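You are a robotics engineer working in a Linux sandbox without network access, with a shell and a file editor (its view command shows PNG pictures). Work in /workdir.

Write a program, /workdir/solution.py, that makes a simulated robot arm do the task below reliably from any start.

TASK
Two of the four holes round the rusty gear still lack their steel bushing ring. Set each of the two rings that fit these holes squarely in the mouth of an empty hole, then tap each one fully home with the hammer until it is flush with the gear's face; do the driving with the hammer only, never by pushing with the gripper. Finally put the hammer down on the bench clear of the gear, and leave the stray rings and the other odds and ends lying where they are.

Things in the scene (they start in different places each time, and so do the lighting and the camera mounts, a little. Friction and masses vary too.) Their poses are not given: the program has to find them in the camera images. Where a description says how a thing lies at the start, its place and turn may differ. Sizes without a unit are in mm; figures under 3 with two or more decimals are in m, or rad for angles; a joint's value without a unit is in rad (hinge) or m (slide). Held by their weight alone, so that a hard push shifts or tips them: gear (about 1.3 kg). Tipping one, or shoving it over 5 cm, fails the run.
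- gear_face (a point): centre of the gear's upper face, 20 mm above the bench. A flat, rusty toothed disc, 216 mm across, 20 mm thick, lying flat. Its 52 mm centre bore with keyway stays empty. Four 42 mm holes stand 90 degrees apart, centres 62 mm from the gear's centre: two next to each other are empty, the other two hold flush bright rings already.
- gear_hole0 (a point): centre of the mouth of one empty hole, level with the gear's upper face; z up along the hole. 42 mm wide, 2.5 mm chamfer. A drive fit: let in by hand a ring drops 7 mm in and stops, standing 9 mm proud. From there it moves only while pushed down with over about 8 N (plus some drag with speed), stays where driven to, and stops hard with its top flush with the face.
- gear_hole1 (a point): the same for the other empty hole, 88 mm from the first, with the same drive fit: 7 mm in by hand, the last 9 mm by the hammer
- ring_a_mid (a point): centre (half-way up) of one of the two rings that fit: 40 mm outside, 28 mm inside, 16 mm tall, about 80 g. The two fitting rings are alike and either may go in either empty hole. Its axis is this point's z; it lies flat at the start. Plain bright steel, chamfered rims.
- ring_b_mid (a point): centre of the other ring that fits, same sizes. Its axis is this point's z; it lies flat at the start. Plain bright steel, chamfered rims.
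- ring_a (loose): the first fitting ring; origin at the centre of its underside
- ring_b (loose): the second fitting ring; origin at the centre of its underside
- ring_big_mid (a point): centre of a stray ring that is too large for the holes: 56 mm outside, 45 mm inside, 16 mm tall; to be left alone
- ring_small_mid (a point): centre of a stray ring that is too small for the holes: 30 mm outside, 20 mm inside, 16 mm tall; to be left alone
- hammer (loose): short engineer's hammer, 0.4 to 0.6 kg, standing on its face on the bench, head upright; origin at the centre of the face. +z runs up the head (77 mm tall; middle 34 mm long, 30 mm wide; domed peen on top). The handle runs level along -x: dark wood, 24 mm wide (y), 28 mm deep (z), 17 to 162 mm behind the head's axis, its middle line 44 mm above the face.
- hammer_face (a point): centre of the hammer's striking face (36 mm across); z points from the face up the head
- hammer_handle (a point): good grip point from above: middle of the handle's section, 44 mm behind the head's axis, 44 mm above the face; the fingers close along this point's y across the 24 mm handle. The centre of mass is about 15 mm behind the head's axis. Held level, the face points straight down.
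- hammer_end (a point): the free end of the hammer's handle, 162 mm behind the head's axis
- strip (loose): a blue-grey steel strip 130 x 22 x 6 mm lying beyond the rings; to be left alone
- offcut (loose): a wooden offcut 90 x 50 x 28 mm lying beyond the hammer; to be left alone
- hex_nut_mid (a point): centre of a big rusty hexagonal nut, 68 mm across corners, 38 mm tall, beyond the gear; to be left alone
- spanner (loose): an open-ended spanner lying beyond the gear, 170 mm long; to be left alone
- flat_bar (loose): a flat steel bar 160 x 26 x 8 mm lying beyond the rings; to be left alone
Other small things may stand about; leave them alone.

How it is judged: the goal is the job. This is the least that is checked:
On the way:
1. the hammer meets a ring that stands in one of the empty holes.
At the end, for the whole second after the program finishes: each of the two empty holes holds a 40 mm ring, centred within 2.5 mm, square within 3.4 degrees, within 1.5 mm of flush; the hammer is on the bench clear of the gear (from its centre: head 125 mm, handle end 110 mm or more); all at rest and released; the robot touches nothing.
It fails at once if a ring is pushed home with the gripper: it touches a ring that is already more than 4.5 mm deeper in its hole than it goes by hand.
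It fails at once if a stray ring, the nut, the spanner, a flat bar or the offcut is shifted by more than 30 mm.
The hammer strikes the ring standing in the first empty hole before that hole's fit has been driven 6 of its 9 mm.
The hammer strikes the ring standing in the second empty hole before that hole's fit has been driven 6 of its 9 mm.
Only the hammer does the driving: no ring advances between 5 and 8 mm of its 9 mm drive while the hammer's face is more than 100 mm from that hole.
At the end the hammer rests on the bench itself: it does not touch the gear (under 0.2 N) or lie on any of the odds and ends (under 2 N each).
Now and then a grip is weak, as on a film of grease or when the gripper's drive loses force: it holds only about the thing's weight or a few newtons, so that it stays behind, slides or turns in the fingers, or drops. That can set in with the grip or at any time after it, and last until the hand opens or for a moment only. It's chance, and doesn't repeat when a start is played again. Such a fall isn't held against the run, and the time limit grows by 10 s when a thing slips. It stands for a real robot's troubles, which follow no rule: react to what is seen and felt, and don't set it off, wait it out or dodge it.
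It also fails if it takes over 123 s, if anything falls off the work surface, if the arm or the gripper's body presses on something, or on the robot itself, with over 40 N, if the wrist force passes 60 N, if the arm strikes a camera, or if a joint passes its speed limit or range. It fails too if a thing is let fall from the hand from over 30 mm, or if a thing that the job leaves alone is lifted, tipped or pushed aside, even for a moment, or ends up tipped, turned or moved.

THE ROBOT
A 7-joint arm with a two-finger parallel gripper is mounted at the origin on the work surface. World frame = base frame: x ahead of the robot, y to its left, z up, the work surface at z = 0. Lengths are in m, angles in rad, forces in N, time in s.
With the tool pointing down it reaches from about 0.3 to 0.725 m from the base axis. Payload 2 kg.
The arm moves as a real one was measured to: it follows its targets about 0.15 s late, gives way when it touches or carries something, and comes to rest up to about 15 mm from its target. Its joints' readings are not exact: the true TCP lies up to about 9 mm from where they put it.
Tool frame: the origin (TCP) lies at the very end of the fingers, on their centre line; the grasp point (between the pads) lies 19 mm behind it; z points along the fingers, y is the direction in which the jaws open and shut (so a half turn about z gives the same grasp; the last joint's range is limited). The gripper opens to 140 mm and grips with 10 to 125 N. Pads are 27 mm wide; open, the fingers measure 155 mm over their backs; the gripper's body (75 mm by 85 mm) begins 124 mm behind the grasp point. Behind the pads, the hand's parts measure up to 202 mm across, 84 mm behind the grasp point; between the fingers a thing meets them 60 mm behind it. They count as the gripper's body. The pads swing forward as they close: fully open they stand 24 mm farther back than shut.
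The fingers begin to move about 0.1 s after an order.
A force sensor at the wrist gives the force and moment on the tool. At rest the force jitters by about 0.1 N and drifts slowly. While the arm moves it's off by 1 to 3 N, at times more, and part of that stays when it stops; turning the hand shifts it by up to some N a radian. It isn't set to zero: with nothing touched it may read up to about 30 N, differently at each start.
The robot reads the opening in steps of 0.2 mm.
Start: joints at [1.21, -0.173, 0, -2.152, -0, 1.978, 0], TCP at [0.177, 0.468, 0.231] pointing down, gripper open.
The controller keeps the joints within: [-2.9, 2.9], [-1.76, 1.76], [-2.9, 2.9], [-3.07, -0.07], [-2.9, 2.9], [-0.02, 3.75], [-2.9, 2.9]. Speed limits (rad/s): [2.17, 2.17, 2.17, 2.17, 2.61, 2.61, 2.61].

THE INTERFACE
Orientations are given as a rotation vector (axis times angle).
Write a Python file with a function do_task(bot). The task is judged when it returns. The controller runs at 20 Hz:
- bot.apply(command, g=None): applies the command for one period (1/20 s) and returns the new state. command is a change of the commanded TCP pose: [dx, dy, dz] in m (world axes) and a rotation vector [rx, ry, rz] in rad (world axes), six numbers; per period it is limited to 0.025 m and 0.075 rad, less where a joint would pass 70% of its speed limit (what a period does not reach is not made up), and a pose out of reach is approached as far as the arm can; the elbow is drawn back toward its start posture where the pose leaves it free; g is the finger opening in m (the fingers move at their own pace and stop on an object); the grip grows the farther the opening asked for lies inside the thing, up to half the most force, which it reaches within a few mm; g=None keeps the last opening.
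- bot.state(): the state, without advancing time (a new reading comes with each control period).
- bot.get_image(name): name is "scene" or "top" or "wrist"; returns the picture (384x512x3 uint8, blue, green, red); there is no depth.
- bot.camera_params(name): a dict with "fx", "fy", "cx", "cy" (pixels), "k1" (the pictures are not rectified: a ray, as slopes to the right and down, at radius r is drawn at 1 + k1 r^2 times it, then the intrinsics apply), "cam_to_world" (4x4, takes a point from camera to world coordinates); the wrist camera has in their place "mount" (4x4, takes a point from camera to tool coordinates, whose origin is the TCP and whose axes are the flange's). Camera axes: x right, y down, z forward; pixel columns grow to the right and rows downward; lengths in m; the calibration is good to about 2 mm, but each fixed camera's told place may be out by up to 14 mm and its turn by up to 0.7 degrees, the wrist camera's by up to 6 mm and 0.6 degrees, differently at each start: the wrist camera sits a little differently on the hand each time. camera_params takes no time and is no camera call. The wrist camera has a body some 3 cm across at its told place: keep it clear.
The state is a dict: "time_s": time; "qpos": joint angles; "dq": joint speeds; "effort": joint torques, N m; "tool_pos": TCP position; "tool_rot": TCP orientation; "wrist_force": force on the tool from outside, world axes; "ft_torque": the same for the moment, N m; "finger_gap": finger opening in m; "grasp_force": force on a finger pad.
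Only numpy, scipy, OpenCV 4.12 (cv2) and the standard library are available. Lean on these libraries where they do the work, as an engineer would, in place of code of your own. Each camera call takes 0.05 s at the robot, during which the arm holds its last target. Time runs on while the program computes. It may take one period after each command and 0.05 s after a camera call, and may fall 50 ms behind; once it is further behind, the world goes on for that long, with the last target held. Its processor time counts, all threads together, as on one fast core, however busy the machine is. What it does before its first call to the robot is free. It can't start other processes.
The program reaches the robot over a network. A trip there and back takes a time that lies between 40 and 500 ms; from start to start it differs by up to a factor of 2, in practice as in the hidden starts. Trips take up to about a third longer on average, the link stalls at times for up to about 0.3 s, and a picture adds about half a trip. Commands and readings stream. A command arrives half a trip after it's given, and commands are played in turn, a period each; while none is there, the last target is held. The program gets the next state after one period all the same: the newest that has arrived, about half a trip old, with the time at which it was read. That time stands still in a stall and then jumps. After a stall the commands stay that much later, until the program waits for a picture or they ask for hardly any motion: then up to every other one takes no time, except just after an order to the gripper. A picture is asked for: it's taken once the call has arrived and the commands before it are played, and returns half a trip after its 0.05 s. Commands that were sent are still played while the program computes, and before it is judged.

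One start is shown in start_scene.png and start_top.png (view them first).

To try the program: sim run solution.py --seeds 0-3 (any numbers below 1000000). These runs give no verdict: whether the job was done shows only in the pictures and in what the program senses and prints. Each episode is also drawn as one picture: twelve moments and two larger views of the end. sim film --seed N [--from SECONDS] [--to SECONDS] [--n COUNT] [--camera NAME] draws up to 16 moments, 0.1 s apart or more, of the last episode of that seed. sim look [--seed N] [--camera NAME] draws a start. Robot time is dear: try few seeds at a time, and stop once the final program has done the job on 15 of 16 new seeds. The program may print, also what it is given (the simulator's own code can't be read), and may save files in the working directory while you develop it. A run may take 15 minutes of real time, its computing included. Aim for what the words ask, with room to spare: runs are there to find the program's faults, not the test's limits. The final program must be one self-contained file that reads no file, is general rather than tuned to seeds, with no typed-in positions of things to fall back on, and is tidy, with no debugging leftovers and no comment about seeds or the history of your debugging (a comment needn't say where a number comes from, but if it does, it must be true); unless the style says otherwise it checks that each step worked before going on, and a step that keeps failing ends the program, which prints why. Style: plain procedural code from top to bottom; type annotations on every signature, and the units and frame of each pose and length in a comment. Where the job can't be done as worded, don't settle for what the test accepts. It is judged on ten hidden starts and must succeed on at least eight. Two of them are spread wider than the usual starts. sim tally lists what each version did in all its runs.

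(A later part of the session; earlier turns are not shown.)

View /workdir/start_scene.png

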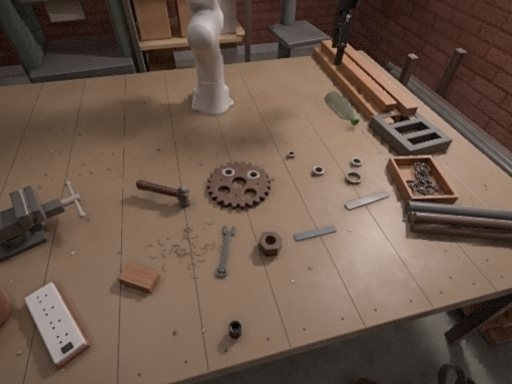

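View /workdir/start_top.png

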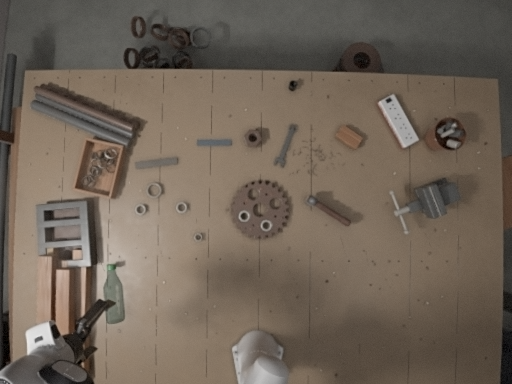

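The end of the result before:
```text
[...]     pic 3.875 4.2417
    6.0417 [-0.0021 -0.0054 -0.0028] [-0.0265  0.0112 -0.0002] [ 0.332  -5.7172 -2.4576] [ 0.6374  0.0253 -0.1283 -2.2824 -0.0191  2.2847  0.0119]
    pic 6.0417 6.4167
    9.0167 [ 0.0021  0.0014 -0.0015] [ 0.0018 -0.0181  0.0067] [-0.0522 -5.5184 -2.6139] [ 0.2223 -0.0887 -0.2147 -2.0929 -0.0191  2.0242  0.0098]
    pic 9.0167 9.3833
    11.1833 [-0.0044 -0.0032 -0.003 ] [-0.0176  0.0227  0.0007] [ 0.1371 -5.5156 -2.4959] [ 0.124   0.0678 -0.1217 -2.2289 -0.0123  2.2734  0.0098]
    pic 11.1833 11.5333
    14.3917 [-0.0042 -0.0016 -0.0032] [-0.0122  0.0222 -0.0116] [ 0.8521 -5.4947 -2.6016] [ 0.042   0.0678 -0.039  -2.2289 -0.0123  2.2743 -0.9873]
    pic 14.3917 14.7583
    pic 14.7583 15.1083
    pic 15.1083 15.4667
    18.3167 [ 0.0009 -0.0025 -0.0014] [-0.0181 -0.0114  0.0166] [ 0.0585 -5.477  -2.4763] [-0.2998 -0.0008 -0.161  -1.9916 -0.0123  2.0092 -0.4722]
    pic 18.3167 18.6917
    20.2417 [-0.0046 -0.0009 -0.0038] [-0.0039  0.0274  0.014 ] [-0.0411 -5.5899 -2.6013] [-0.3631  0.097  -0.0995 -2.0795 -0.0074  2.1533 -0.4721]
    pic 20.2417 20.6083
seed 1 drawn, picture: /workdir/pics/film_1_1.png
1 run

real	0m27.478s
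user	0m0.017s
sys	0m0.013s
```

```bash
cd /workdir; python -c "
import cv2,numpy as np,pickle
c,l,p=pickle.load(open('d/ex1.pkl','rb'))
im=[x[1] for x in p[3:]]
cv2.imwrite('m.png',np.vstack([np.hstack(im[:3]),np.hstack(im[3:6]),np.hstack(im[6:9])]))
np.set_printoptions(precision=4,suppress=True,linewidth=150)
for a,b,s in l[45:130]: print(round(s['time_s'],3),a,s['tool_pos']-a,s['wrist_force'],s['finger_gap'])
"
```

View /workdir/m.png

```text
3.275 [0.45 0.25 0.22] [-0.0043 -0.0043 -0.0012] [ 1.1056 -5.799  -2.8435] 0.14003000000000002
3.325 [0.45 0.25 0.22] [-0.0042 -0.004  -0.0011] [ 0.4903 -5.5721 -2.682 ] 0.14003000000000002
3.375 [0.45 0.25 0.22] [-0.0044 -0.0034 -0.001 ] [ 0.1287 -5.6405 -2.6448] 0.14003000000000002
3.417 [0.45 0.25 0.22] [-0.0046 -0.0031 -0.0009] [ 0.6656 -5.3584 -2.1081] 0.14003000000000002
3.475 [0.45 0.25 0.22] [-0.0047 -0.0028 -0.0008] [ 0.4998 -5.449  -2.5384] 0.14003000000000002
3.525 [0.45 0.25 0.22] [-0.0047 -0.0027 -0.0008] [ 0.1047 -5.4473 -2.4704] 0.14003000000000002
3.575 [0.45 0.25 0.22] [-0.0046 -0.0029 -0.0007] [ 0.4309 -5.6037 -2.7733] 0.14003000000000002
3.625 [0.45 0.25 0.22] [-0.0044 -0.0032 -0.0006] [ 0.5597 -5.6716 -2.8155] 0.14003000000000002
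3.675 [0.45 0.25 0.22] [-0.0043 -0.0034 -0.0006] [ 0.3647 -5.6851 -2.671 ] 0.14003000000000002
3.717 [0.45 0.25 0.22] [-0.0042 -0.0036 -0.0005] [ 0.4848 -5.6547 -2.62  ] 0.14003000000000002
3.775 [0.45 0.25 0.22] [-0.004  -0.0038 -0.0004] [ 0.5356 -5.4767 -2.5384] 0.14003000000000002
3.825 [0.45 0.25 0.22] [-0.004  -0.0039 -0.0004] [ 0.4814 -5.5354 -2.7996] 0.14003000000000002
3.875 [0.45 0.25 0.22] [-0.0039 -0.0039 -0.0003] [ 0.389  -5.2712 -2.7686] 0.14003000000000002
4.292 [0.45   0.25   0.2187] [-0.0035 -0.0046  0.0012] [ 0.4217 -5.4698 -2.5795] 0.14003000000000002
4.342 [0.45   0.25   0.2148] [-0.0035 -0.0047  0.0049] [ 0.4568 -5.5797 -2.6115] 0.14003000000000002
4.392 [0.45   0.25   0.2089] [-0.0035 -0.0047  0.0108] [ 0.2689 -5.5438 -2.5218] 0.14003000000000002
4.442 [0.45   0.25   0.2013] [-0.0035 -0.0047  0.0185] [ 0.3378 -5.5924 -2.5201] 0.14003000000000002
4.483 [0.45   0.25   0.1922] [-0.0035 -0.0047  0.0276] [ 0.3036 -5.5092 -2.5482] 0.14003000000000002
4.533 [0.45  0.25  0.182] [-0.0035 -0.0047  0.0377] [ 0.3208 -5.4518 -2.6339] 0.14003000000000002
4.592 [0.45   0.25   0.1712] [-0.0035 -0.0048  0.0485] [ 0.218  -5.7266 -2.6979] 0.13417800000000002
4.642 [0.45 0.25 0.16] [-0.0036 -0.0049  0.0591] [ 0.8533 -5.6892 -1.9527] 0.12184700000000001
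4.683 [0.45   0.25   0.1488] [-0.0038 -0.0052  0.069 ] [ 0.8651 -6.1273 -1.7042] 0.11139700000000001
4.742 [0.45  0.25  0.138] [-0.0041 -0.0056  0.0755] [ 1.3491 -5.5333 -0.8002] 0.096767
4.792 [0.45   0.25   0.1278] [-0.0042 -0.0059  0.0793] [-0.351  -6.0398 -0.4417] 0.08443600000000001
4.842 [0.45   0.25   0.1188] [-0.0044 -0.0061  0.0796] [ 0.9831 -4.9153 -1.3545] 0.071896
4.892 [0.45   0.25   0.1111] [-0.0047 -0.0063  0.0766] [ 0.905  -5.931  -2.5176] 0.061028000000000006
4.942 [0.45   0.25   0.1052] [-0.005  -0.0066  0.0706] [ 0.0217 -5.9164 -1.7232] 0.059983
4.992 [0.45   0.25   0.1013] [-0.0053 -0.0068  0.0619] [-0.3554 -6.1785 -1.2427] 0.059983
5.042 [0.45 0.25 0.1 ] [-0.0055 -0.007   0.0509] [-0.7579 -5.5513 -2.7275] 0.059983
5.092 [0.45 0.25 0.1 ] [-0.0056 -0.0072  0.0391] [-0.2307 -5.1481 -2.7052] 0.059983
5.142 [0.45 0.25 0.1 ] [-0.0056 -0.0072  0.0282] [ 0.8281 -6.3716 -2.7313] 0.059983
5.192 [0.45 0.25 0.1 ] [-0.0055 -0.0073  0.0185] [ 0.6307 -5.909  -2.2116] 0.059983
5.242 [0.45 0.25 0.1 ] [-0.0053 -0.0072  0.0103] [ 0.9512 -4.3734 -4.911 ] 0.059983
5.292 [0.45 0.25 0.1 ] [-0.005  -0.0071  0.0039] [-0.2344 -6.3917 -4.1938] 0.059983
5.333 [0.45 0.25 0.1 ] [-0.0047 -0.007   0.0001] [-0.3047 -6.0475 -4.0251] 0.059983
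5.392 [0.45 0.25 0.1 ] [-0.004  -0.0067 -0.0028] [-0.1525 -5.7681 -4.5397] 0.059983
5.442 [0.45 0.25 0.1 ] [-0.0034 -0.0063 -0.0031] [ 0.5388 -5.6831 -3.2142] 0.059983
5.483 [0.45 0.25 0.1 ] [-0.0028 -0.006  -0.0029] [ 0.5421 -5.33   -2.1964] 0.059983
5.533 [0.45 0.25 0.1 ] [-0.0024 -0.0057 -0.0028] [ 0.6008 -5.65   -2.0607] 0.059983
5.583 [0.45 0.25 0.1 ] [-0.0022 -0.0056 -0.0028] [ 0.4896 -5.4715 -2.4371] 0.059983
5.642 [0.45 0.25 0.1 ] [-0.0021 -0.0056 -0.0027] [ 0.4997 -5.5657 -2.6217] 0.059983
5.692 [0.45 0.25 0.1 ] [-0.0021 -0.0055 -0.0027] [ 0.299  -5.7299 -2.4786] 0.059983
5.742 [0.45 0.25 0.1 ] [-0.0021 -0.0055 -0.0027] [ 0.2422 -5.5203 -2.4858] 0.059983
5.792 [0.45 0.25 0.1 ] [-0.0021 -0.0055 -0.0027] [ 0.285  -5.6607 -2.6005] 0.059983
5.842 [0.45 0.25 0.1 ] [-0.0021 -0.0055 -0.0027] [ 0.514 -5.733 -2.44 ] 0.059983
5.892 [0.45 0.25 0.1 ] [-0.0021 -0.0054 -0.0028] [ 0.2204 -5.5931 -2.5809] 0.059983
5.942 [0.45 0.25 0.1 ] [-0.0021 -0.0054 -0.0028] [ 0.2458 -5.5643 -2.4261] 0.059983
5.992 [0.45 0.25 0.1 ] [-0.0021 -0.0054 -0.0028] [ 0.0526 -5.6587 -2.5193] 0.059983
6.042 [0.45 0.25 0.1 ] [-0.0021 -0.0054 -0.0028] [ 0.332  -5.7172 -2.4576] 0.059983
6.467 [0.4502 0.2493 0.1003] [-0.0024 -0.0047 -0.0031] [ 0.271  -5.5286 -2.532 ] 0.059983
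6.517 [0.4509 0.2472 0.1013] [-0.0031 -0.0026 -0.0041] [ 0.1751 -5.7026 -2.4008] 0.059983
6.567 [0.452  0.2438 0.103 ] [-0.0041  0.0008 -0.0057] [ 0.3268 -5.5614 -2.4713] 0.059983
6.617 [0.4534 0.2393 0.1052] [-0.0056  0.0054 -0.0079] [ 0.2432 -5.6547 -2.4328] 0.059983
6.658 [0.4552 0.2336 0.1079] [-0.0074  0.011  -0.0107] [ 0.1888 -5.6567 -2.5102] 0.059983
6.708 [0.4574 0.2269 0.1111] [-0.0095  0.0177 -0.0139] [ 0.1246 -5.5881 -2.3056] 0.059983
6.767 [0.4598 0.2193 0.1147] [-0.0119  0.0251 -0.0175] [ 0.1903 -5.5228 -2.429 ] 0.05016
6.808 [0.4625 0.2109 0.1188] [-0.0144  0.0332 -0.0215] [ 0.0502 -4.9196 -3.0928] 0.041173
6.858 [0.4654 0.2018 0.1231] [-0.0167  0.0413 -0.0258] [ 0.099  -4.1745 -2.9227] 0.040128000000000004
6.908 [0.4686 0.192  0.1278] [-0.0185  0.0492 -0.0301] [-0.7813 -4.7993 -3.3936] 0.039919
6.967 [0.4719 0.1817 0.1328] [-0.0192  0.0559 -0.0338] [-1.4678 -4.0199 -2.2572] 0.039919
7.017 [0.4753 0.1709 0.138 ] [-0.0194  0.0624 -0.037 ] [-0.4452 -4.8967 -3.3052] 0.039919
7.067 [0.4789 0.1597 0.1433] [-0.0189  0.0682 -0.0395] [ 0.6522 -5.3408 -3.0931] 0.039919
7.117 [0.4825 0.1483 0.1488] [-0.0177  0.0732 -0.0415] [-0.7884 -2.225  -1.8639] 0.039919
7.167 [0.4863 0.1367 0.1544] [-0.0168  0.077  -0.043 ] [-0.4243 -3.0604 -3.0309] 0.039919
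7.217 [0.49  0.125 0.16 ] [-0.0165  0.0796 -0.0441] [ 0.6244 -4.6651 -4.1446] 0.039919
7.267 [0.4937 0.1133 0.1656] [-0.0168  0.0814 -0.045 ] [ 0.4036 -6.9327 -3.3289] 0.039919
7.317 [0.4975 0.1017 0.1712] [-0.0173  0.0825 -0.0454] [-0.6428 -6.9934 -3.0411] 0.039919
7.358 [0.5011 0.0903 0.1767] [-0.0183  0.085  -0.0463] [-2.2996 -5.4506 -1.6632] 0.039919
7.417 [0.5047 0.0791 0.182 ] [-0.0181  0.0833 -0.0449] [ 0.5542 -5.9377 -2.7414] 0.039919
7.467 [0.5081 0.0683 0.1872] [-0.0182  0.0828 -0.0442] [ 1.4373 -6.695  -0.3972] 0.039919
7.517 [0.5114 0.058  0.1922] [-0.0181  0.0817 -0.0432] [-0.2895 -5.7956 -2.0449] 0.039919
7.567 [0.5146 0.0482 0.1969] [-0.0177  0.08   -0.0419] [-0.9973 -6.7422 -2.9958] 0.039919
7.617 [0.5175 0.0391 0.2013] [-0.0171  0.0776 -0.0405] [-1.022  -6.4719 -3.4878] 0.039919
7.667 [0.5202 0.0307 0.2053] [-0.0163  0.0745 -0.0388] [-0.523  -8.8011 -2.5729] 0.039919
7.717 [0.5226 0.0231 0.2089] [-0.0153  0.0706 -0.0368] [ 0.5773 -6.0329 -1.6293] 0.039919
7.767 [0.5248 0.0164 0.2121] [-0.014   0.0662 -0.0346] [ 0.2265 -7.8003 -0.7985] 0.039919
7.817 [0.5266 0.0107 0.2148] [-0.0124  0.061  -0.0321] [-1.6443 -5.2481  0.4769] 0.039919
7.867 [0.528  0.0062 0.217 ] [-0.0107  0.0551 -0.0292] [-0.9881 -5.5715 -2.9049] 0.039919
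7.917 [0.5291 0.0028 0.2187] [-0.009   0.0486 -0.0259] [-1.0639 -6.8777 -1.1709] 0.039919
7.967 [0.5298 0.0007 0.2197] [-0.0071  0.0414 -0.0221] [ 1.0498 -4.9874 -1.9455] 0.039919
8.017 [0.53 0.   0.22] [-0.0051  0.0336 -0.0179] [-0.5739 -4.6195 -0.7513] 0.039919
8.067 [0.53 0.   0.22] [-0.0033  0.0258 -0.0136] [-1.3614 -3.9975 -2.665 ] 0.039919
8.117 [0.53 0.   0.22] [-0.0017  0.019  -0.0097] [ 0.7522 -5.5834 -1.9744] 0.039919
8.167 [0.53 0.   0.22] [-0.0005  0.0133 -0.0063] [ 0.6116 -6.8995 -2.257 ] 0.039919
8.217 [0.53 0.   0.22] [ 0.0004  0.0086 -0.0035] [ 0.3786 -5.4115 -3.0884] 0.039919
```

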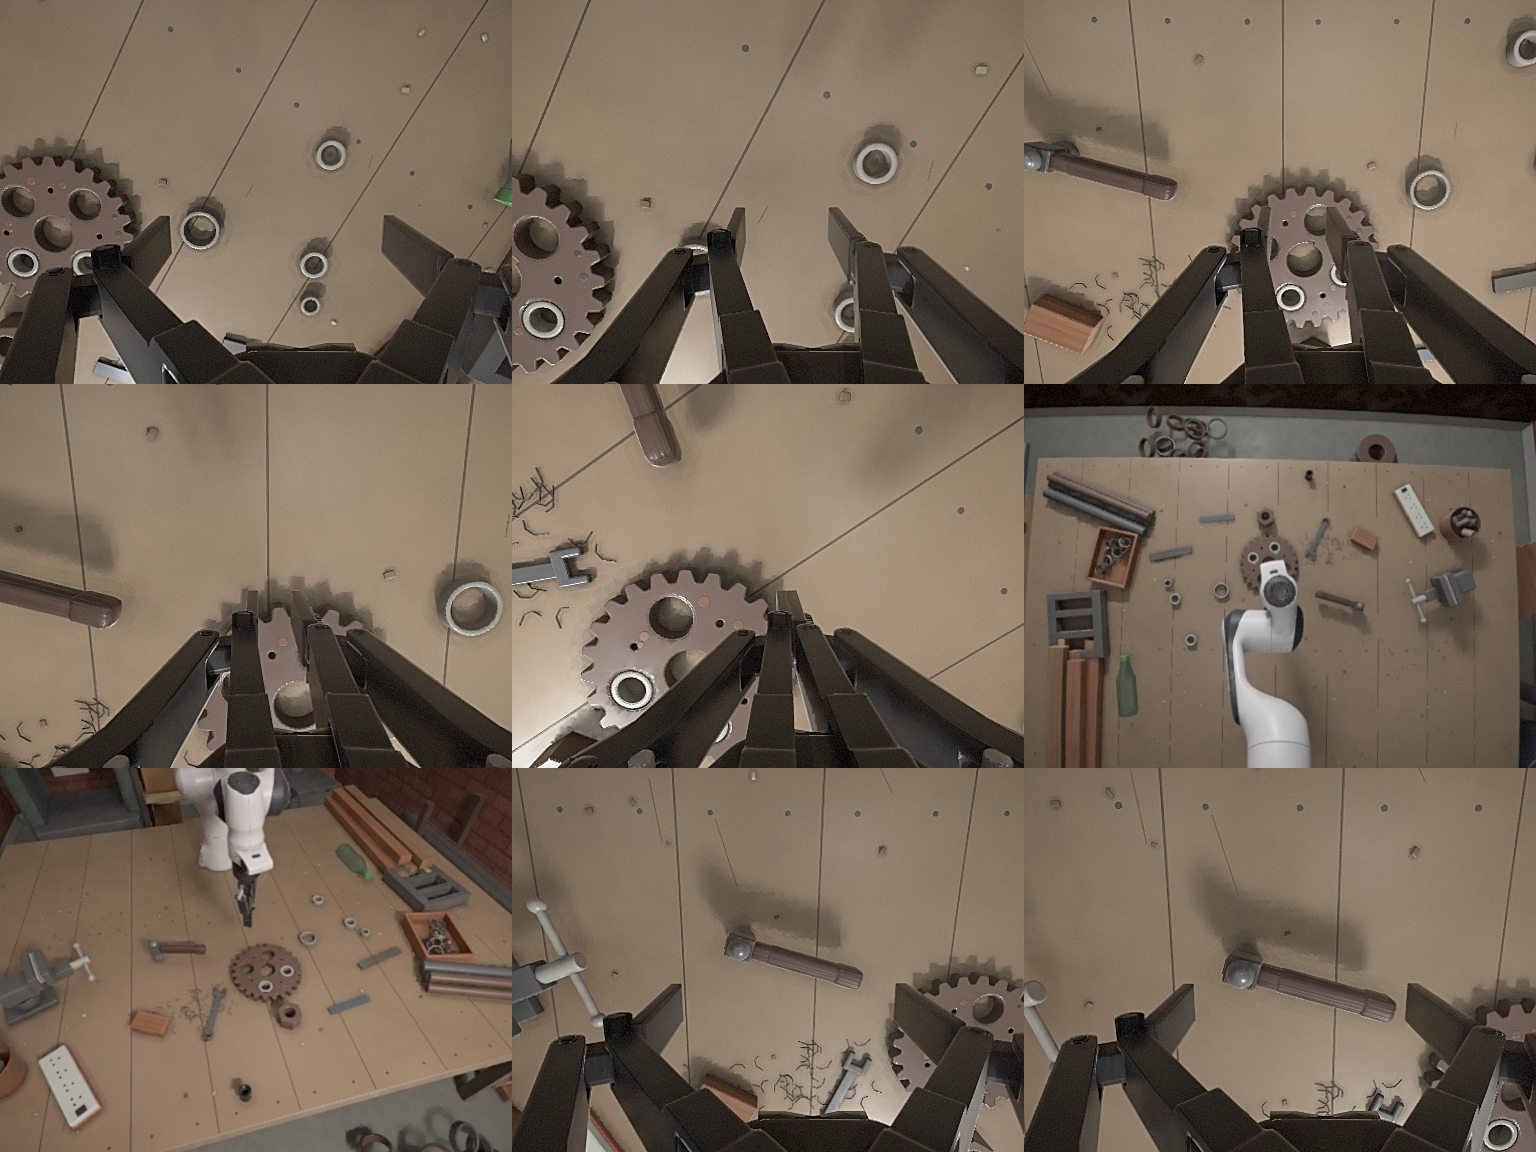

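```bash
cd /workdir; python -c "
import cv2,numpy as np,pickle
c,l,p=pickle.load(open('d/ex1.pkl','rb'))
im=[x[1] for x in p]
z=lambda i,x,y,w,h,k:cv2.resize(im[i][y:y+h,x:x+w],None,fx=k,fy=k,interpolation=cv2.INTER_CUBIC)
a=np.hstack([z(7,50,160,256,200,3),z(3,0,130,256,200,3)])
b=np.hstack([z(4,200,110,192,150,4),z(11,200,140,192,150,4)])
cv2.imwrite('m.png',np.vstack([a,b]))
t=im[0].astype(np.float32)+1
f=lambda t:np.dstack([np.clip(128+700*np.log(t[...,2]/t[...,1])-120,0,255),np.clip(128+700*np.log(t[...,1]/t[...,0])-120,0,255),t.mean(2)*1.5])
o=[np.hstack([f(im[i].astype(np.float32)+1)[...,k] for k in range(3)]) for i in (0,3,11)]
cv2.imwrite('m2.png',np.vstack(o))
"
```

View /workdir/m.png

View /workdir/m2.png

```text
[ WARN:0@0.138] global loadsave.cpp:1063 imwrite_ Unsupported depth image for selected encoder is fallbacked to CV_8U.
```

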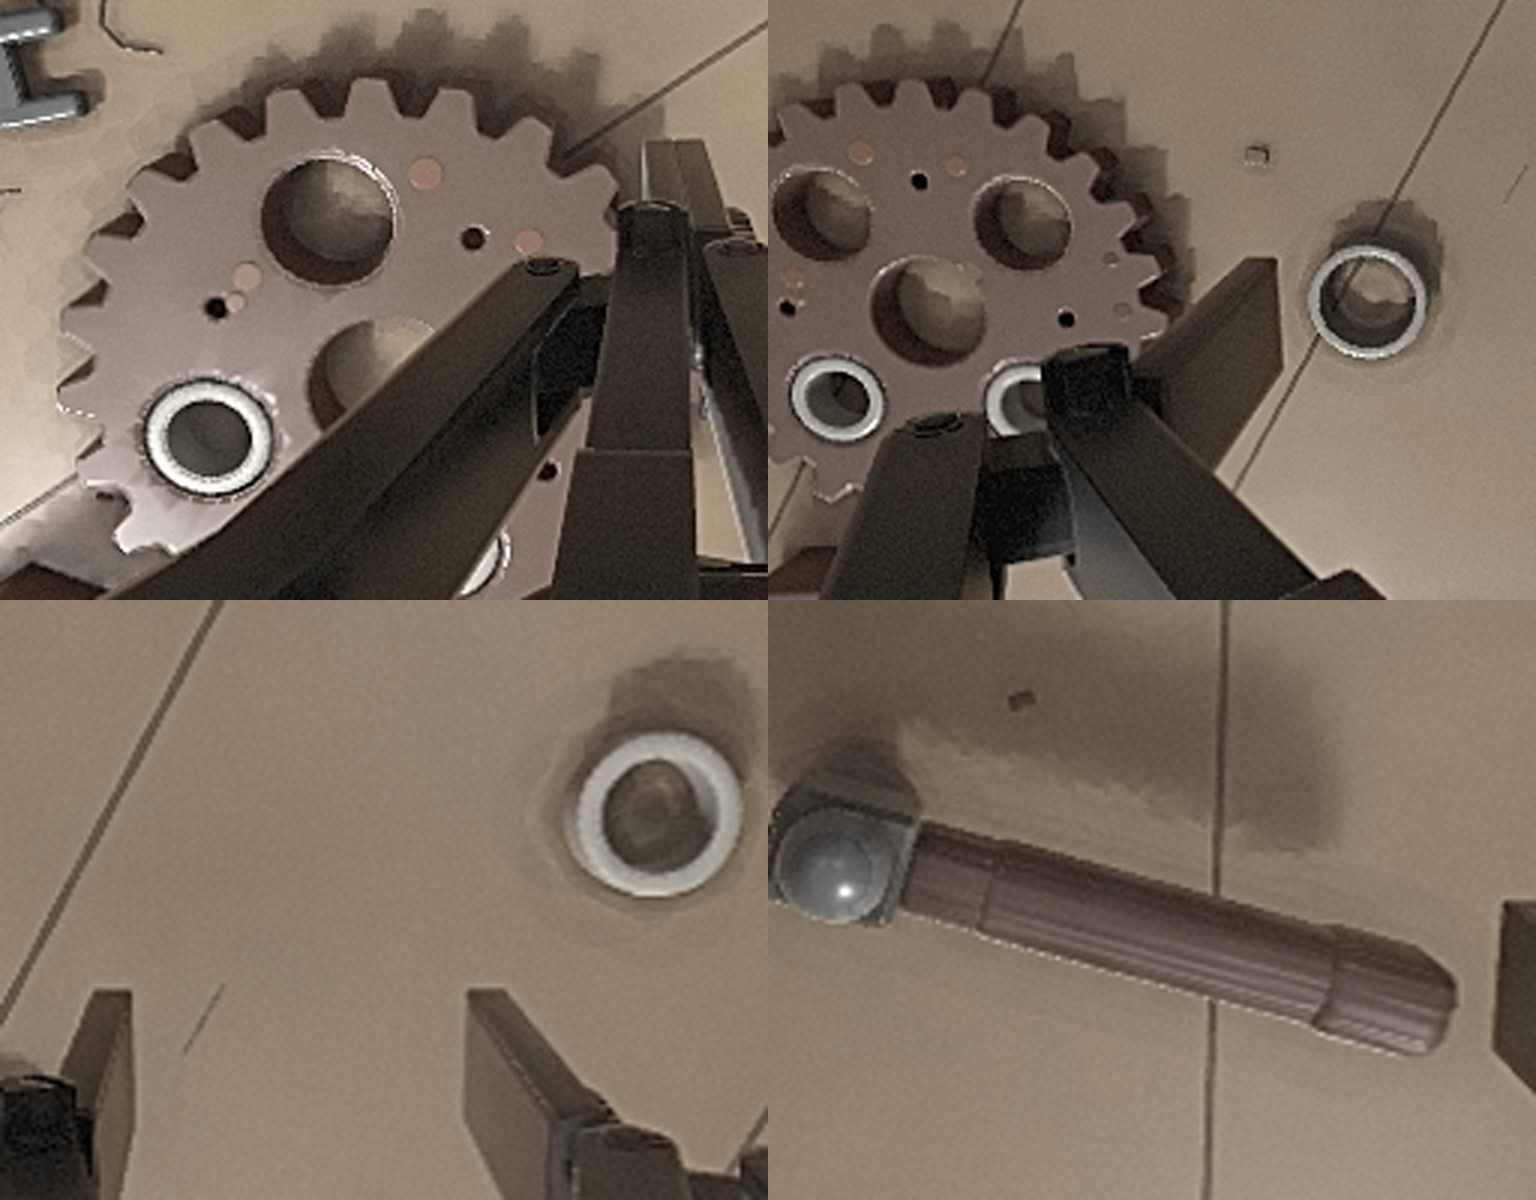

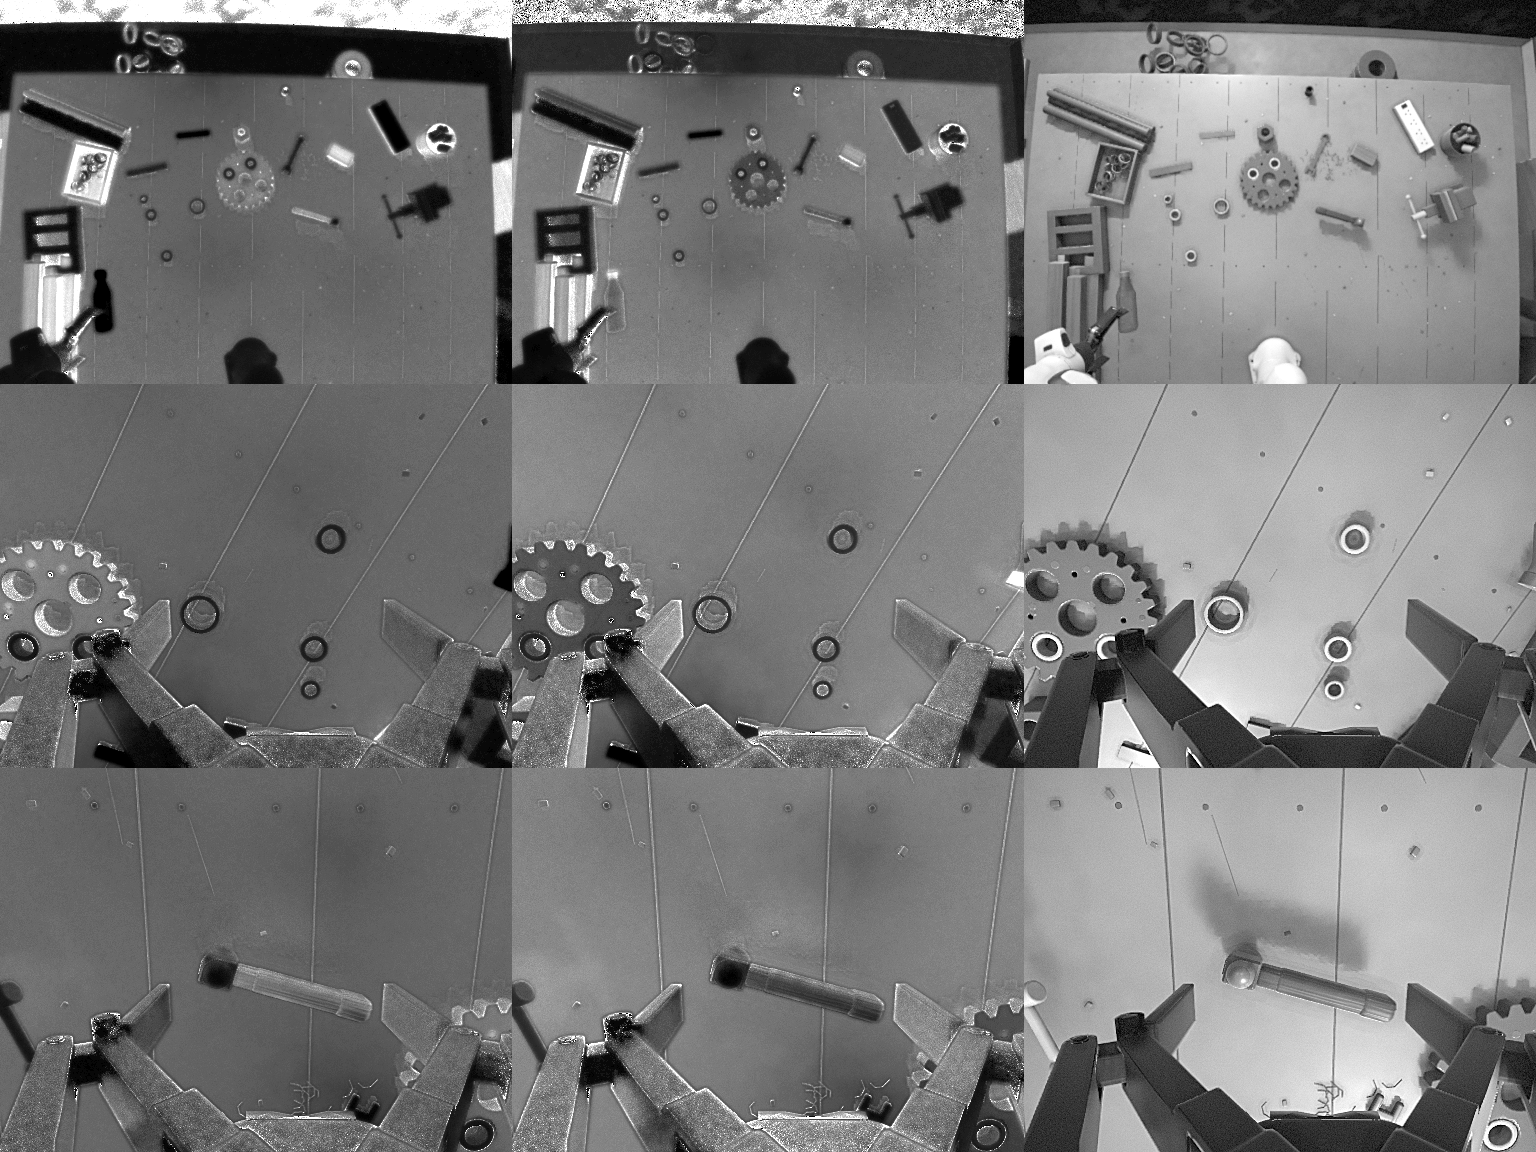

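```bash
cd /workdir; for s in 7 8 9 10 11 12 13 14 15 16 17 18; do sim look --seed $s --camera top >/dev/null; done
cat > v0.py <<'E'
import numpy as np, cv2
from scipy.spatial.transform import Rotation as R
def project(cam,pts):
    T=cam['cam_to_world']; p=(pts-T[:3,3])@T[:3,:3]
    s=p[...,:2]/p[...,2:]; s=s*(1+cam['k1']*(s*s).sum(-1,keepdims=True))
    return s*[cam['fx'],cam['fy']]+[cam['cx'],cam['cy']]
def plan(cam,img,c,half,res,z):
    xs=c[0]+np.arange(-int(half[0]/res),int(half[0]/res)+1)*res; ys=c[1]+np.arange(-int(half[1]/res),int(half[1]/res)+1)*res
    g=np.stack(np.broadcast_arrays(xs[None,:],ys[:,None],z),-1)
    uv=project(cam,g).astype(np.float32)
    return cv2.remap(img,uv,None,cv2.INTER_LINEAR),g[...,:2]
def feats(img):
    l=np.log(img.astype(np.float32)+4)
    f=np.dstack([l[...,2]-2*l[...,1]+l[...,0],l[...,0]-l[...,2],l[...,1]])
    return f-np.median(f[::4,::4].reshape(-1,3),axis=0)
def coarse(cam,img):
    f=feats(img);res=0.003
    m,g=plan(cam,f,(0.5,0),(0.4,0.65),res,0.02)
    m=m-np.median(m.reshape(-1,3),axis=0)
    rad=np.hypot(g[...,0],g[...,1]); ok=(rad>0.27)&(rad<0.78)
    k=np.arange(-42,43)*res; r=np.hypot(*np.meshgrid(k,k))
    def ncc(a,t): return np.pad(cv2.matchTemplate(np.ascontiguousarray(a),t.astype(np.float32),cv2.TM_CCOEFF_NORMED),t.shape[0]//2)
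    rust=np.clip(m[...,0],0,0.1)
    s=ncc(rust,r<0.103)*ok; i=np.unravel_index(s.argmax(),s.shape); gear=g[i]; gs=s[i]
    off=np.linalg.norm(g-gear,axis=-1)>0.12
    k=np.arange(-12,13)*res; r=np.hypot(*np.meshgrid(k,k))
    best=[]
    ft=m[...,2]+3*m[...,1]
    for ro,ri in((.02,.014),(.028,.0225),(.015,.01)):
        t=np.exp(-((r-(ro+ri)/2)/0.004)**2); best.append(ncc(ft,t))
    best=np.array(best);s=best.max(0)*ok*off; rings=[]
    for _ in range(6):
        i=np.unravel_index(s.argmax(),s.shape); rings.append((g[i],s[i],best[:,i[0],i[1]].argmax())); s[np.linalg.norm(g-g[i],axis=-1)<0.03]=0
    m,g=plan(cam,f,(0.5,0),(0.4,0.65),0.004,0.045)
    m=m-np.median(m.reshape(-1,3),axis=0)
    rad=np.hypot(g[...,0],g[...,1]); ok=(rad>0.25)&(rad<0.8);off=np.linalg.norm(g-gear,axis=-1)>0.115
    rust=np.clip(m[...,0],0,0.12)*off*(m[...,2]<-0.1); steel=np.clip(m[...,1],0,0.3)*off
    k=np.arange(-28,29)*0.004;X,Y=np.meshgrid(k,k);hb=[]
    for a in np.radians(np.arange(0,360,10)):
        u=X*np.cos(a)+Y*np.sin(a)-0.072;v=-X*np.sin(a)+Y*np.cos(a)
        th=(u<-0.017)&(u>-0.162)&(abs(v)<0.013); ts=(abs(u)<0.017)&(abs(v)<0.016)
        s1=ncc(rust,th); s2=cv2.filter2D(steel,-1,(ts/ts.sum()).astype(np.float32))
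        s=(s1+s2)*ok;i=np.unravel_index(s.argmax(),s.shape);hb.append((s[i],s1[i],a,g[i]+0.072*np.array([np.cos(a),np.sin(a)])))
    return gear,gs,rings,max(hb,key=lambda h:h[0])
if __name__=='__main__':
    import pickle,time
    cam=pickle.load(open('d/ex1.pkl','rb'))[0]['top'];o=[]
    np.set_printoptions(precision=3,suppress=True)
    for n in [1,2,3,4,5,6]+list(range(8,20)):
        im=cv2.imread(f'pics/look_{n}.png');t=time.time()
        gear,gs,rings,h=coarse(cam,im);print(n,round(time.time()-t,2),gear,round(gs,2),[(round(float(r[1]),2),int(r[2])) for r in rings],np.array(h[:3]),h[3])
        P=lambda p,z:tuple(project(cam,np.r_[p,z]).round().astype(int).tolist())
        cv2.circle(im,P(gear,.02),32,(0,255,0))
        for r in rings[:4]: cv2.circle(im,P(r[0],.02),10,[(0,255,0),(0,0,255),(255,0,0)][r[2]])
        cv2.arrowedLine(im,P(h[3]-0.16*np.array([np.cos(h[2]),np.sin(h[2])]),.04),P(h[3],.04),(0,255,255))
        o.append(im[60:330,60:450])
    cv2.imwrite('m.png',np.vstack([np.hstack(o[i:i+4]) for i in range(2,18,4)]))
E
python v0.py
```

View /workdir/m.png

```text
1 0.18 [0.638 0.045] 0.82 [(0.73, 0), (0.69, 0), (0.64, 1), (0.57, 2), (0.46, 2), (0.44, 2)] [0.984 0.873 4.363] [ 0.479 -0.28 ]
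2 0.17 [ 0.614 -0.105] 0.81 [(0.64, 0), (0.61, 0), (0.56, 2), (0.49, 1), (0.44, 2), (0.42, 2)] [1.043 0.889 0.   ] [ 0.664 -0.284]
3 0.18 [0.515 0.018] 0.84 [(0.56, 0), (0.56, 0), (0.48, 1), (0.44, 2), (0.43, 2), (0.42, 2)] [1.023 1.    4.887] [ 0.341 -0.099]
4 0.18 [0.605 0.024] 0.85 [(0.66, 0), (0.59, 0), (0.5, 2), (0.48, 1), (0.45, 2), (0.44, 2)] [1.067 0.917 0.873] [ 0.59  -0.261]
5 0.18 [0.647 0.024] 0.83 [(0.67, 0), (0.62, 1), (0.56, 0), (0.48, 2), (0.46, 2), (0.46, 2)] [1.044 0.891 0.   ] [ 0.608 -0.252]
6 0.17 [ 0.641 -0.024] 0.8 [(0.64, 0), (0.55, 0), (0.47, 1), (0.42, 2), (0.42, 2), (0.41, 2)] [1.083 1.    1.571] [0.216 0.364]
8 0.17 [ 0.581 -0.039] 0.83 [(0.54, 0), (0.5, 1), (0.43, 2), (0.43, 2), (0.43, 0), (0.43, 2)] [1.069 0.917 4.014] [ 0.434 -0.467]
9 0.18 [ 0.545 -0.015] 0.84 [(0.71, 0), (0.57, 0), (0.49, 2), (0.48, 1), (0.46, 2), (0.44, 2)] [1.038 0.894 4.363] [ 0.435 -0.38 ]
10 0.18 [ 0.5   -0.009] 0.83 [(0.63, 0), (0.62, 0), (0.58, 1), (0.46, 2), (0.46, 2), (0.45, 2)] [1.01  0.89  5.061] [ 0.617 -0.308]
11 0.17 [ 0.506 -0.162] 0.71 [(0.7, 0), (0.58, 0), (0.53, 2), (0.44, 2), (0.43, 1), (0.42, 0)] [1.048 0.899 6.109] [ 0.583 -0.305]
12 0.17 [ 0.554 -0.024] 0.84 [(0.6, 0), (0.56, 1), (0.54, 0), (0.44, 2), (0.44, 2), (0.43, 2)] [1.046 0.895 3.665] [ 0.43  -0.404]
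13 0.18 [ 0.563 -0.036] 0.84 [(0.75, 0), (0.75, 0), (0.64, 1), (0.53, 2), (0.52, 2), (0.51, 2)] [1.042 0.882 2.094] [ 0.532 -0.186]
14 0.19 [ 0.659 -0.018] 0.83 [(0.69, 0), (0.66, 0), (0.6, 1), (0.45, 2), (0.44, 2), (0.43, 0)] [1.034 0.909 1.571] [ 0.536 -0.272]
15 0.19 [0.689 0.015] 0.82 [(0.62, 1), (0.62, 0), (0.61, 0), (0.59, 2), (0.48, 2), (0.47, 2)] [1.026 0.863 0.   ] [ 0.544 -0.304]
16 0.2 [ 0.653 -0.009] 0.8 [(0.72, 0), (0.71, 0), (0.6, 1), (0.48, 2), (0.45, 2), (0.44, 2)] [1.049 0.907 5.76 ] [ 0.51  -0.392]
17 0.2 [ 0.632 -0.039] 0.82 [(0.69, 0), (0.65, 0), (0.56, 1), (0.46, 2), (0.46, 2), (0.45, 2)] [1.059 0.92  4.363] [ 0.427 -0.412]
18 0.21 [ 0.554 -0.063] 0.83 [(0.6, 0), (0.58, 0), (0.57, 1), (0.51, 2), (0.49, 2), (0.48, 2)] [1.045 0.909 0.698] [ 0.539 -0.254]
19 0.19 [0.674 0.075] 0.84 [(0.68, 0), (0.57, 0), (0.56, 1), (0.5, 2), (0.46, 2), (0.45, 2)] [1.057 0.913 4.189] [ 0.496 -0.414]
```

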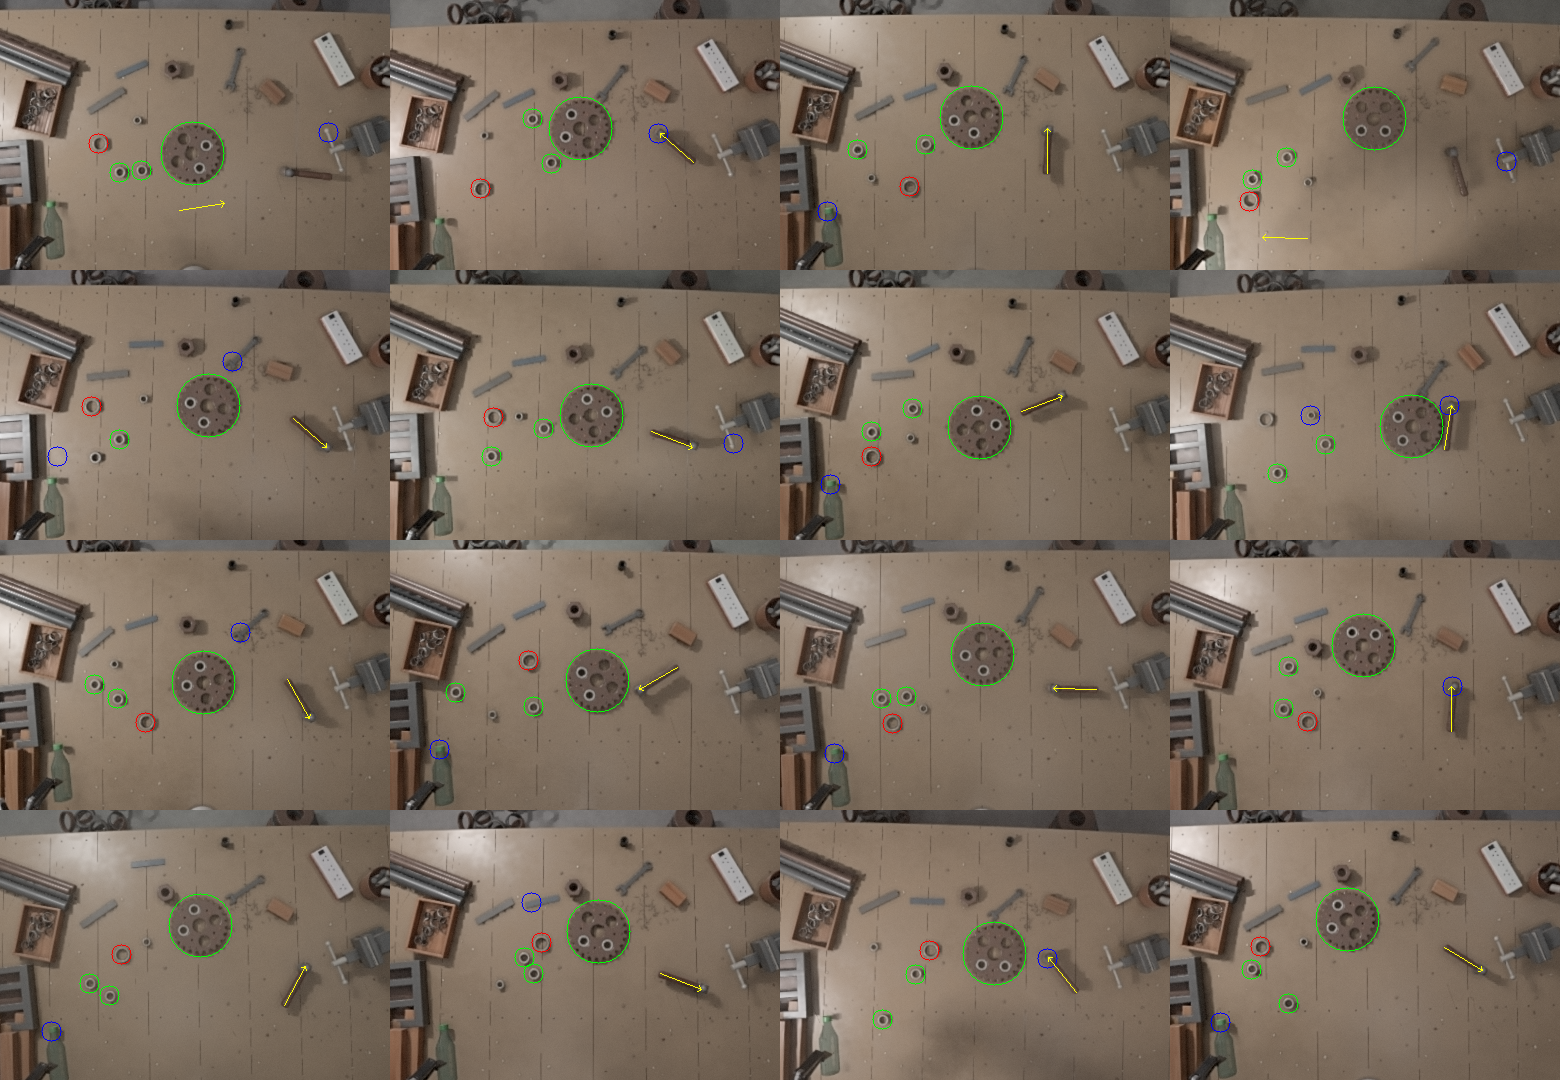

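```bash
cd /workdir; sed -i 's/s1=ncc(rust,th);/s1=cv2.filter2D(rust,-1,(th\/th.sum()-(lambda o:o\/o.sum())((u<0)\&(u>-0.19)\&(abs(v)<0.035)\&~th)).astype(np.float32))*8;/' v0.py; python v0.py | cut -c1-30,95-
(sed '/^if __name__/,$d' v0.py; cat <<'E'
import pickle
def do_task(bot):
    np.set_printoptions(precision=4,suppress=True,linewidth=150)
    s=bot.state()
    cams={n:bot.camera_params(n) for n in ("top","scene","wrist")}
    log=[];pics=[]
    cmd=[np.array(s['tool_pos']),R.from_rotvec(s['tool_rot'])]
    def step(dp,dr,g=None,tag=''):
        cmd[0]=cmd[0]+dp; cmd[1]=R.from_rotvec(dr)*cmd[1]
        s=bot.apply(np.r_[dp,dr],g); log.append((cmd[0].copy(),cmd[1].as_rotvec(),s,tag)); return s
    Z=np.zeros(3)
    def move(p,rot,g=None,v=0.3,ki=1.5,n2=50):
        p=np.array(p)
        d=p-cmd[0]; r=(rot*cmd[1].inv()).as_rotvec()
        n=int(max(np.linalg.norm(d)/v,np.linalg.norm(r)/0.9)*20*1.5)+4
        u=np.linspace(0,1,n+1);u=u*u*(3-2*u)
        for k in np.diff(u): step(d*k,r*k,g)
        for _ in range(11): s=step(Z,Z,g)
        e=[]
        for i in range(n2):
            ep=p-s['tool_pos'];er=(rot*R.from_rotvec(s['tool_rot']).inv()).as_rotvec()
            s=step(ep*ki/20,er*ki/20,g,'settle')
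            if i%6==0:e.append('%.1f/%.0f'%(np.linalg.norm(ep)*1e3,np.linalg.norm(er)*1e3))
        print(round(s['time_s'],1),ki,' '.join(e))
    def pic(n,tag):
        t=bot.state()['time_s'];s0=bot.state();im=bot.get_image(n); s=bot.state(); pics.append((n,im,s,tag,s0));return im
    top=pic('top','top');pic('wrist','start')
    gear,gs,rings,h=coarse(cams['top'],top)
    down=lambda a:R.from_euler('z',a)*R.from_euler('x',np.pi)
    c=rings[0][0];az=np.arctan2(c[1],c[0])
    move([*c,0.13],down(az),n2=20);pic('wrist','ring')
    move([*c,0.04],down(az),0.06,ki=2.5);pic('wrist','ringlow')
    move([*c,0.10],down(az),0.14,n2=1)
    move([*gear,0.13],down(0),0.14,ki=1.5);pic('wrist','gear')
    move([*(gear+[0.03,0]),0.05],down(0),0.14,ki=2.5);pic('wrist','gear')
    move([*(gear+[0,0.03]),0.05],down(1.5),0.14,n2=10);pic('wrist','gear')
    move([*(gear+[0,-0.03]),0.05],down(-1.5),0.14,n2=10);pic('wrist','gear')
    p=gear-[0.17,0]
    move([*p,0.06],down(0),0.04,n2=1);move([*p,0.02],down(0),0.04,n2=30);pic('wrist','f40')
    f0=bot.state()['wrist_force'][2]
    for i in range(100):
        s=step(np.array([0,0,-0.0005]),Z,tag='touch')
        if s['wrist_force'][2]-f0>10:break
    for i in range(15): step(Z,Z,tag='touch')
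    pic('wrist','touch')
    move([*p,0.16],down(0),0.14,n2=1)
    a=(h[2]+np.pi/2)%np.pi-np.pi/2;c=h[3]-0.06*np.array([np.cos(h[2]),np.sin(h[2])])
    move([*c,0.16],down(a),n2=10);pic('wrist','hammer')
    pickle.dump((cams,log,pics),open('d/ex2_%d.pkl'%(cams['top']['fx']*1000),'wb'))
E
) > ex2.py; sim run ex2.py --seeds 2-4; ls d
```

```text
1 0.25 [0.638 0.045] 0.82 [(0.0.656 0.532 4.363] [ 0.483 -0.276]
2 0.25 [ 0.614 -0.105] 0.81 [( [0.765 0.611 0.   ] [ 0.664 -0.284]
3 0.25 [0.515 0.018] 0.84 [(0.0.747 0.625 1.396] [ 0.461 -0.321]
4 0.26 [0.605 0.024] 0.85 [(0..843 0.693 0.873] [ 0.59  -0.261]
5 0.26 [0.647 0.024] 0.83 [(0.0.701 0.548 0.   ] [ 0.608 -0.252]
6 0.24 [ 0.641 -0.024] 0.8 [(0[0.496 0.392 0.349] [ 0.524 -0.299]
8 0.26 [ 0.581 -0.039] 0.83 [([0.87  0.718 4.014] [ 0.434 -0.467]
9 0.24 [ 0.545 -0.015] 0.84 [( [0.848 0.703 4.363] [ 0.435 -0.38 ]
10 0.25 [ 0.5   -0.009] 0.83 [] [0.795 0.676 5.061] [ 0.617 -0.308]
11 0.27 [ 0.506 -0.162] 0.71 [ [0.822 0.673 6.109] [ 0.583 -0.305]
12 0.27 [ 0.554 -0.024] 0.84 [ [0.728 0.566 3.665] [ 0.434 -0.404]
13 0.28 [ 0.563 -0.036] 0.84 [] [0.683 0.523 2.094] [ 0.532 -0.186]
14 0.28 [ 0.659 -0.018] 0.83 [ [0.722 0.596 1.571] [ 0.536 -0.272]
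15 0.28 [0.689 0.015] 0.82 [(0[0.662 0.514 6.109] [ 0.543 -0.317]
16 0.27 [ 0.653 -0.009] 0.8 [([0.734 0.592 5.76 ] [ 0.51  -0.392]
17 0.28 [ 0.632 -0.039] 0.82 [] [0.868 0.729 4.363] [ 0.427 -0.412]
18 0.25 [ 0.554 -0.063] 0.83 [ [0.657 0.521 0.698] [ 0.539 -0.254]
19 0.26 [0.674 0.075] 0.84 [(00.803 0.659 4.189] [ 0.496 -0.414]
seed 2: ran (48.27 s, 0.28 s of it while the program computed)
  peaks (forces smoothed over 0.04 s; joint_speed as a share of its limit): {'wrist_N': 16.21, 'joint_speed': 0.37}
  printed:
    5.4 1.5 4.2/27 2.5/22 2.0/16 2.8/13
    9.6 2.5 6.2/22 5.9/21 3.4/14 3.4/8 5.9/11 3.5/9 1.1/5 3.0/5 3.1/5
    11.1 1.5 6.1/18
    15.7 1.5 9.2/24 8.4/22 6.9/17 3.2/12 1.1/7 1.6/4 1.6/3 1.7/5 2.0/6
    19.9 2.5 6.7/16 3.2/12 2.7/10 1.0/5 0.7/7 1.2/8 2.0/8 2.0/6 1.8/3
    24.2 1.5 5.3/36 5.3/33
    30.9 1.5 4.4/20 4.0/14
    34.7 1.5 5.8/40
    37.2 1.5 9.1/32 6.2/29 5.2/24 2.7/12 1.6/2
    43.9 1.5 4.9/16
    46.4 1.5 5.0/31 3.6/28
seed 3: ran (46.93 s, 0.27 s of it while the program computed)
  peaks (forces smoothed over 0.04 s; joint_speed as a share of its limit): {'wrist_N': 11.05, 'joint_speed': 0.53}
  printed:
    4.3 1.5 7.2/21 7.0/21 6.1/18 3.7/12
    8.4 2.5 7.7/29 6.5/27 3.9/19 3.0/4 5.6/13 4.5/14 3.0/14 3.9/14 3.9/13
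    10.0 1.5 5.5/16
    14.6 1.5 4.6/25 4.5/23 3.3/18 2.0/10 1.2/5 0.7/5 0.3/5 0.3/4 0.4/4
    18.7 2.5 7.0/25 4.7/22 3.8/18 1.6/10 2.8/11 4.3/13 4.0/13 3.2/13 3.6/13
    22.8 1.5 4.5/30 4.5/29
    29.5 1.5 2.0/21 1.9/20
    33.2 1.5 4.9/25
    35.7 1.5 8.1/29 5.9/27 4.6/22 1.7/10 0.9/1
    41.5 1.5 4.9/18
    45.1 1.5 2.4/25 2.6/20
seed 4: ran (48.44 s, 0.29 s of it while the program computed)
  peaks (forces smoothed over 0.04 s; joint_speed as a share of its limit): {'wrist_N': 15.92, 'joint_speed': 0.44}
  printed:
    5.6 1.5 2.7/31 1.4/21 2.7/20 4.3/19
    9.9 2.5 6.2/21 5.7/20 3.2/13 3.4/7 6.0/10 3.6/9 1.0/5 3.1/4 3.2/4
    11.5 1.5 6.1/18
    15.6 1.5 3.7/27 3.2/27 2.9/23 1.5/12 0.7/3 1.1/6 1.4/9 1.7/10 2.1/10
    19.8 2.5 6.1/10 2.8/6 2.4/6 0.9/5 0.9/4 1.2/0 1.2/3 1.1/4 1.0/4
    23.9 1.5 5.1/36 5.1/33
    30.6 1.5 2.2/21 1.8/15
    34.4 1.5 4.7/40
    36.9 1.5 8.6/32 5.8/28 4.7/24 1.9/12 0.9/2
    43.6 1.5 5.4/17
    46.5 1.5 3.4/29 2.1/24
seed 2 drawn, picture: /workdir/pics/film_4_2.png
seed 3 drawn, picture: /workdir/pics/film_4_3.png
seed 4 drawn, picture: /workdir/pics/film_4_4.png
3 run
ex1.pkl
ex2_322517.pkl
```

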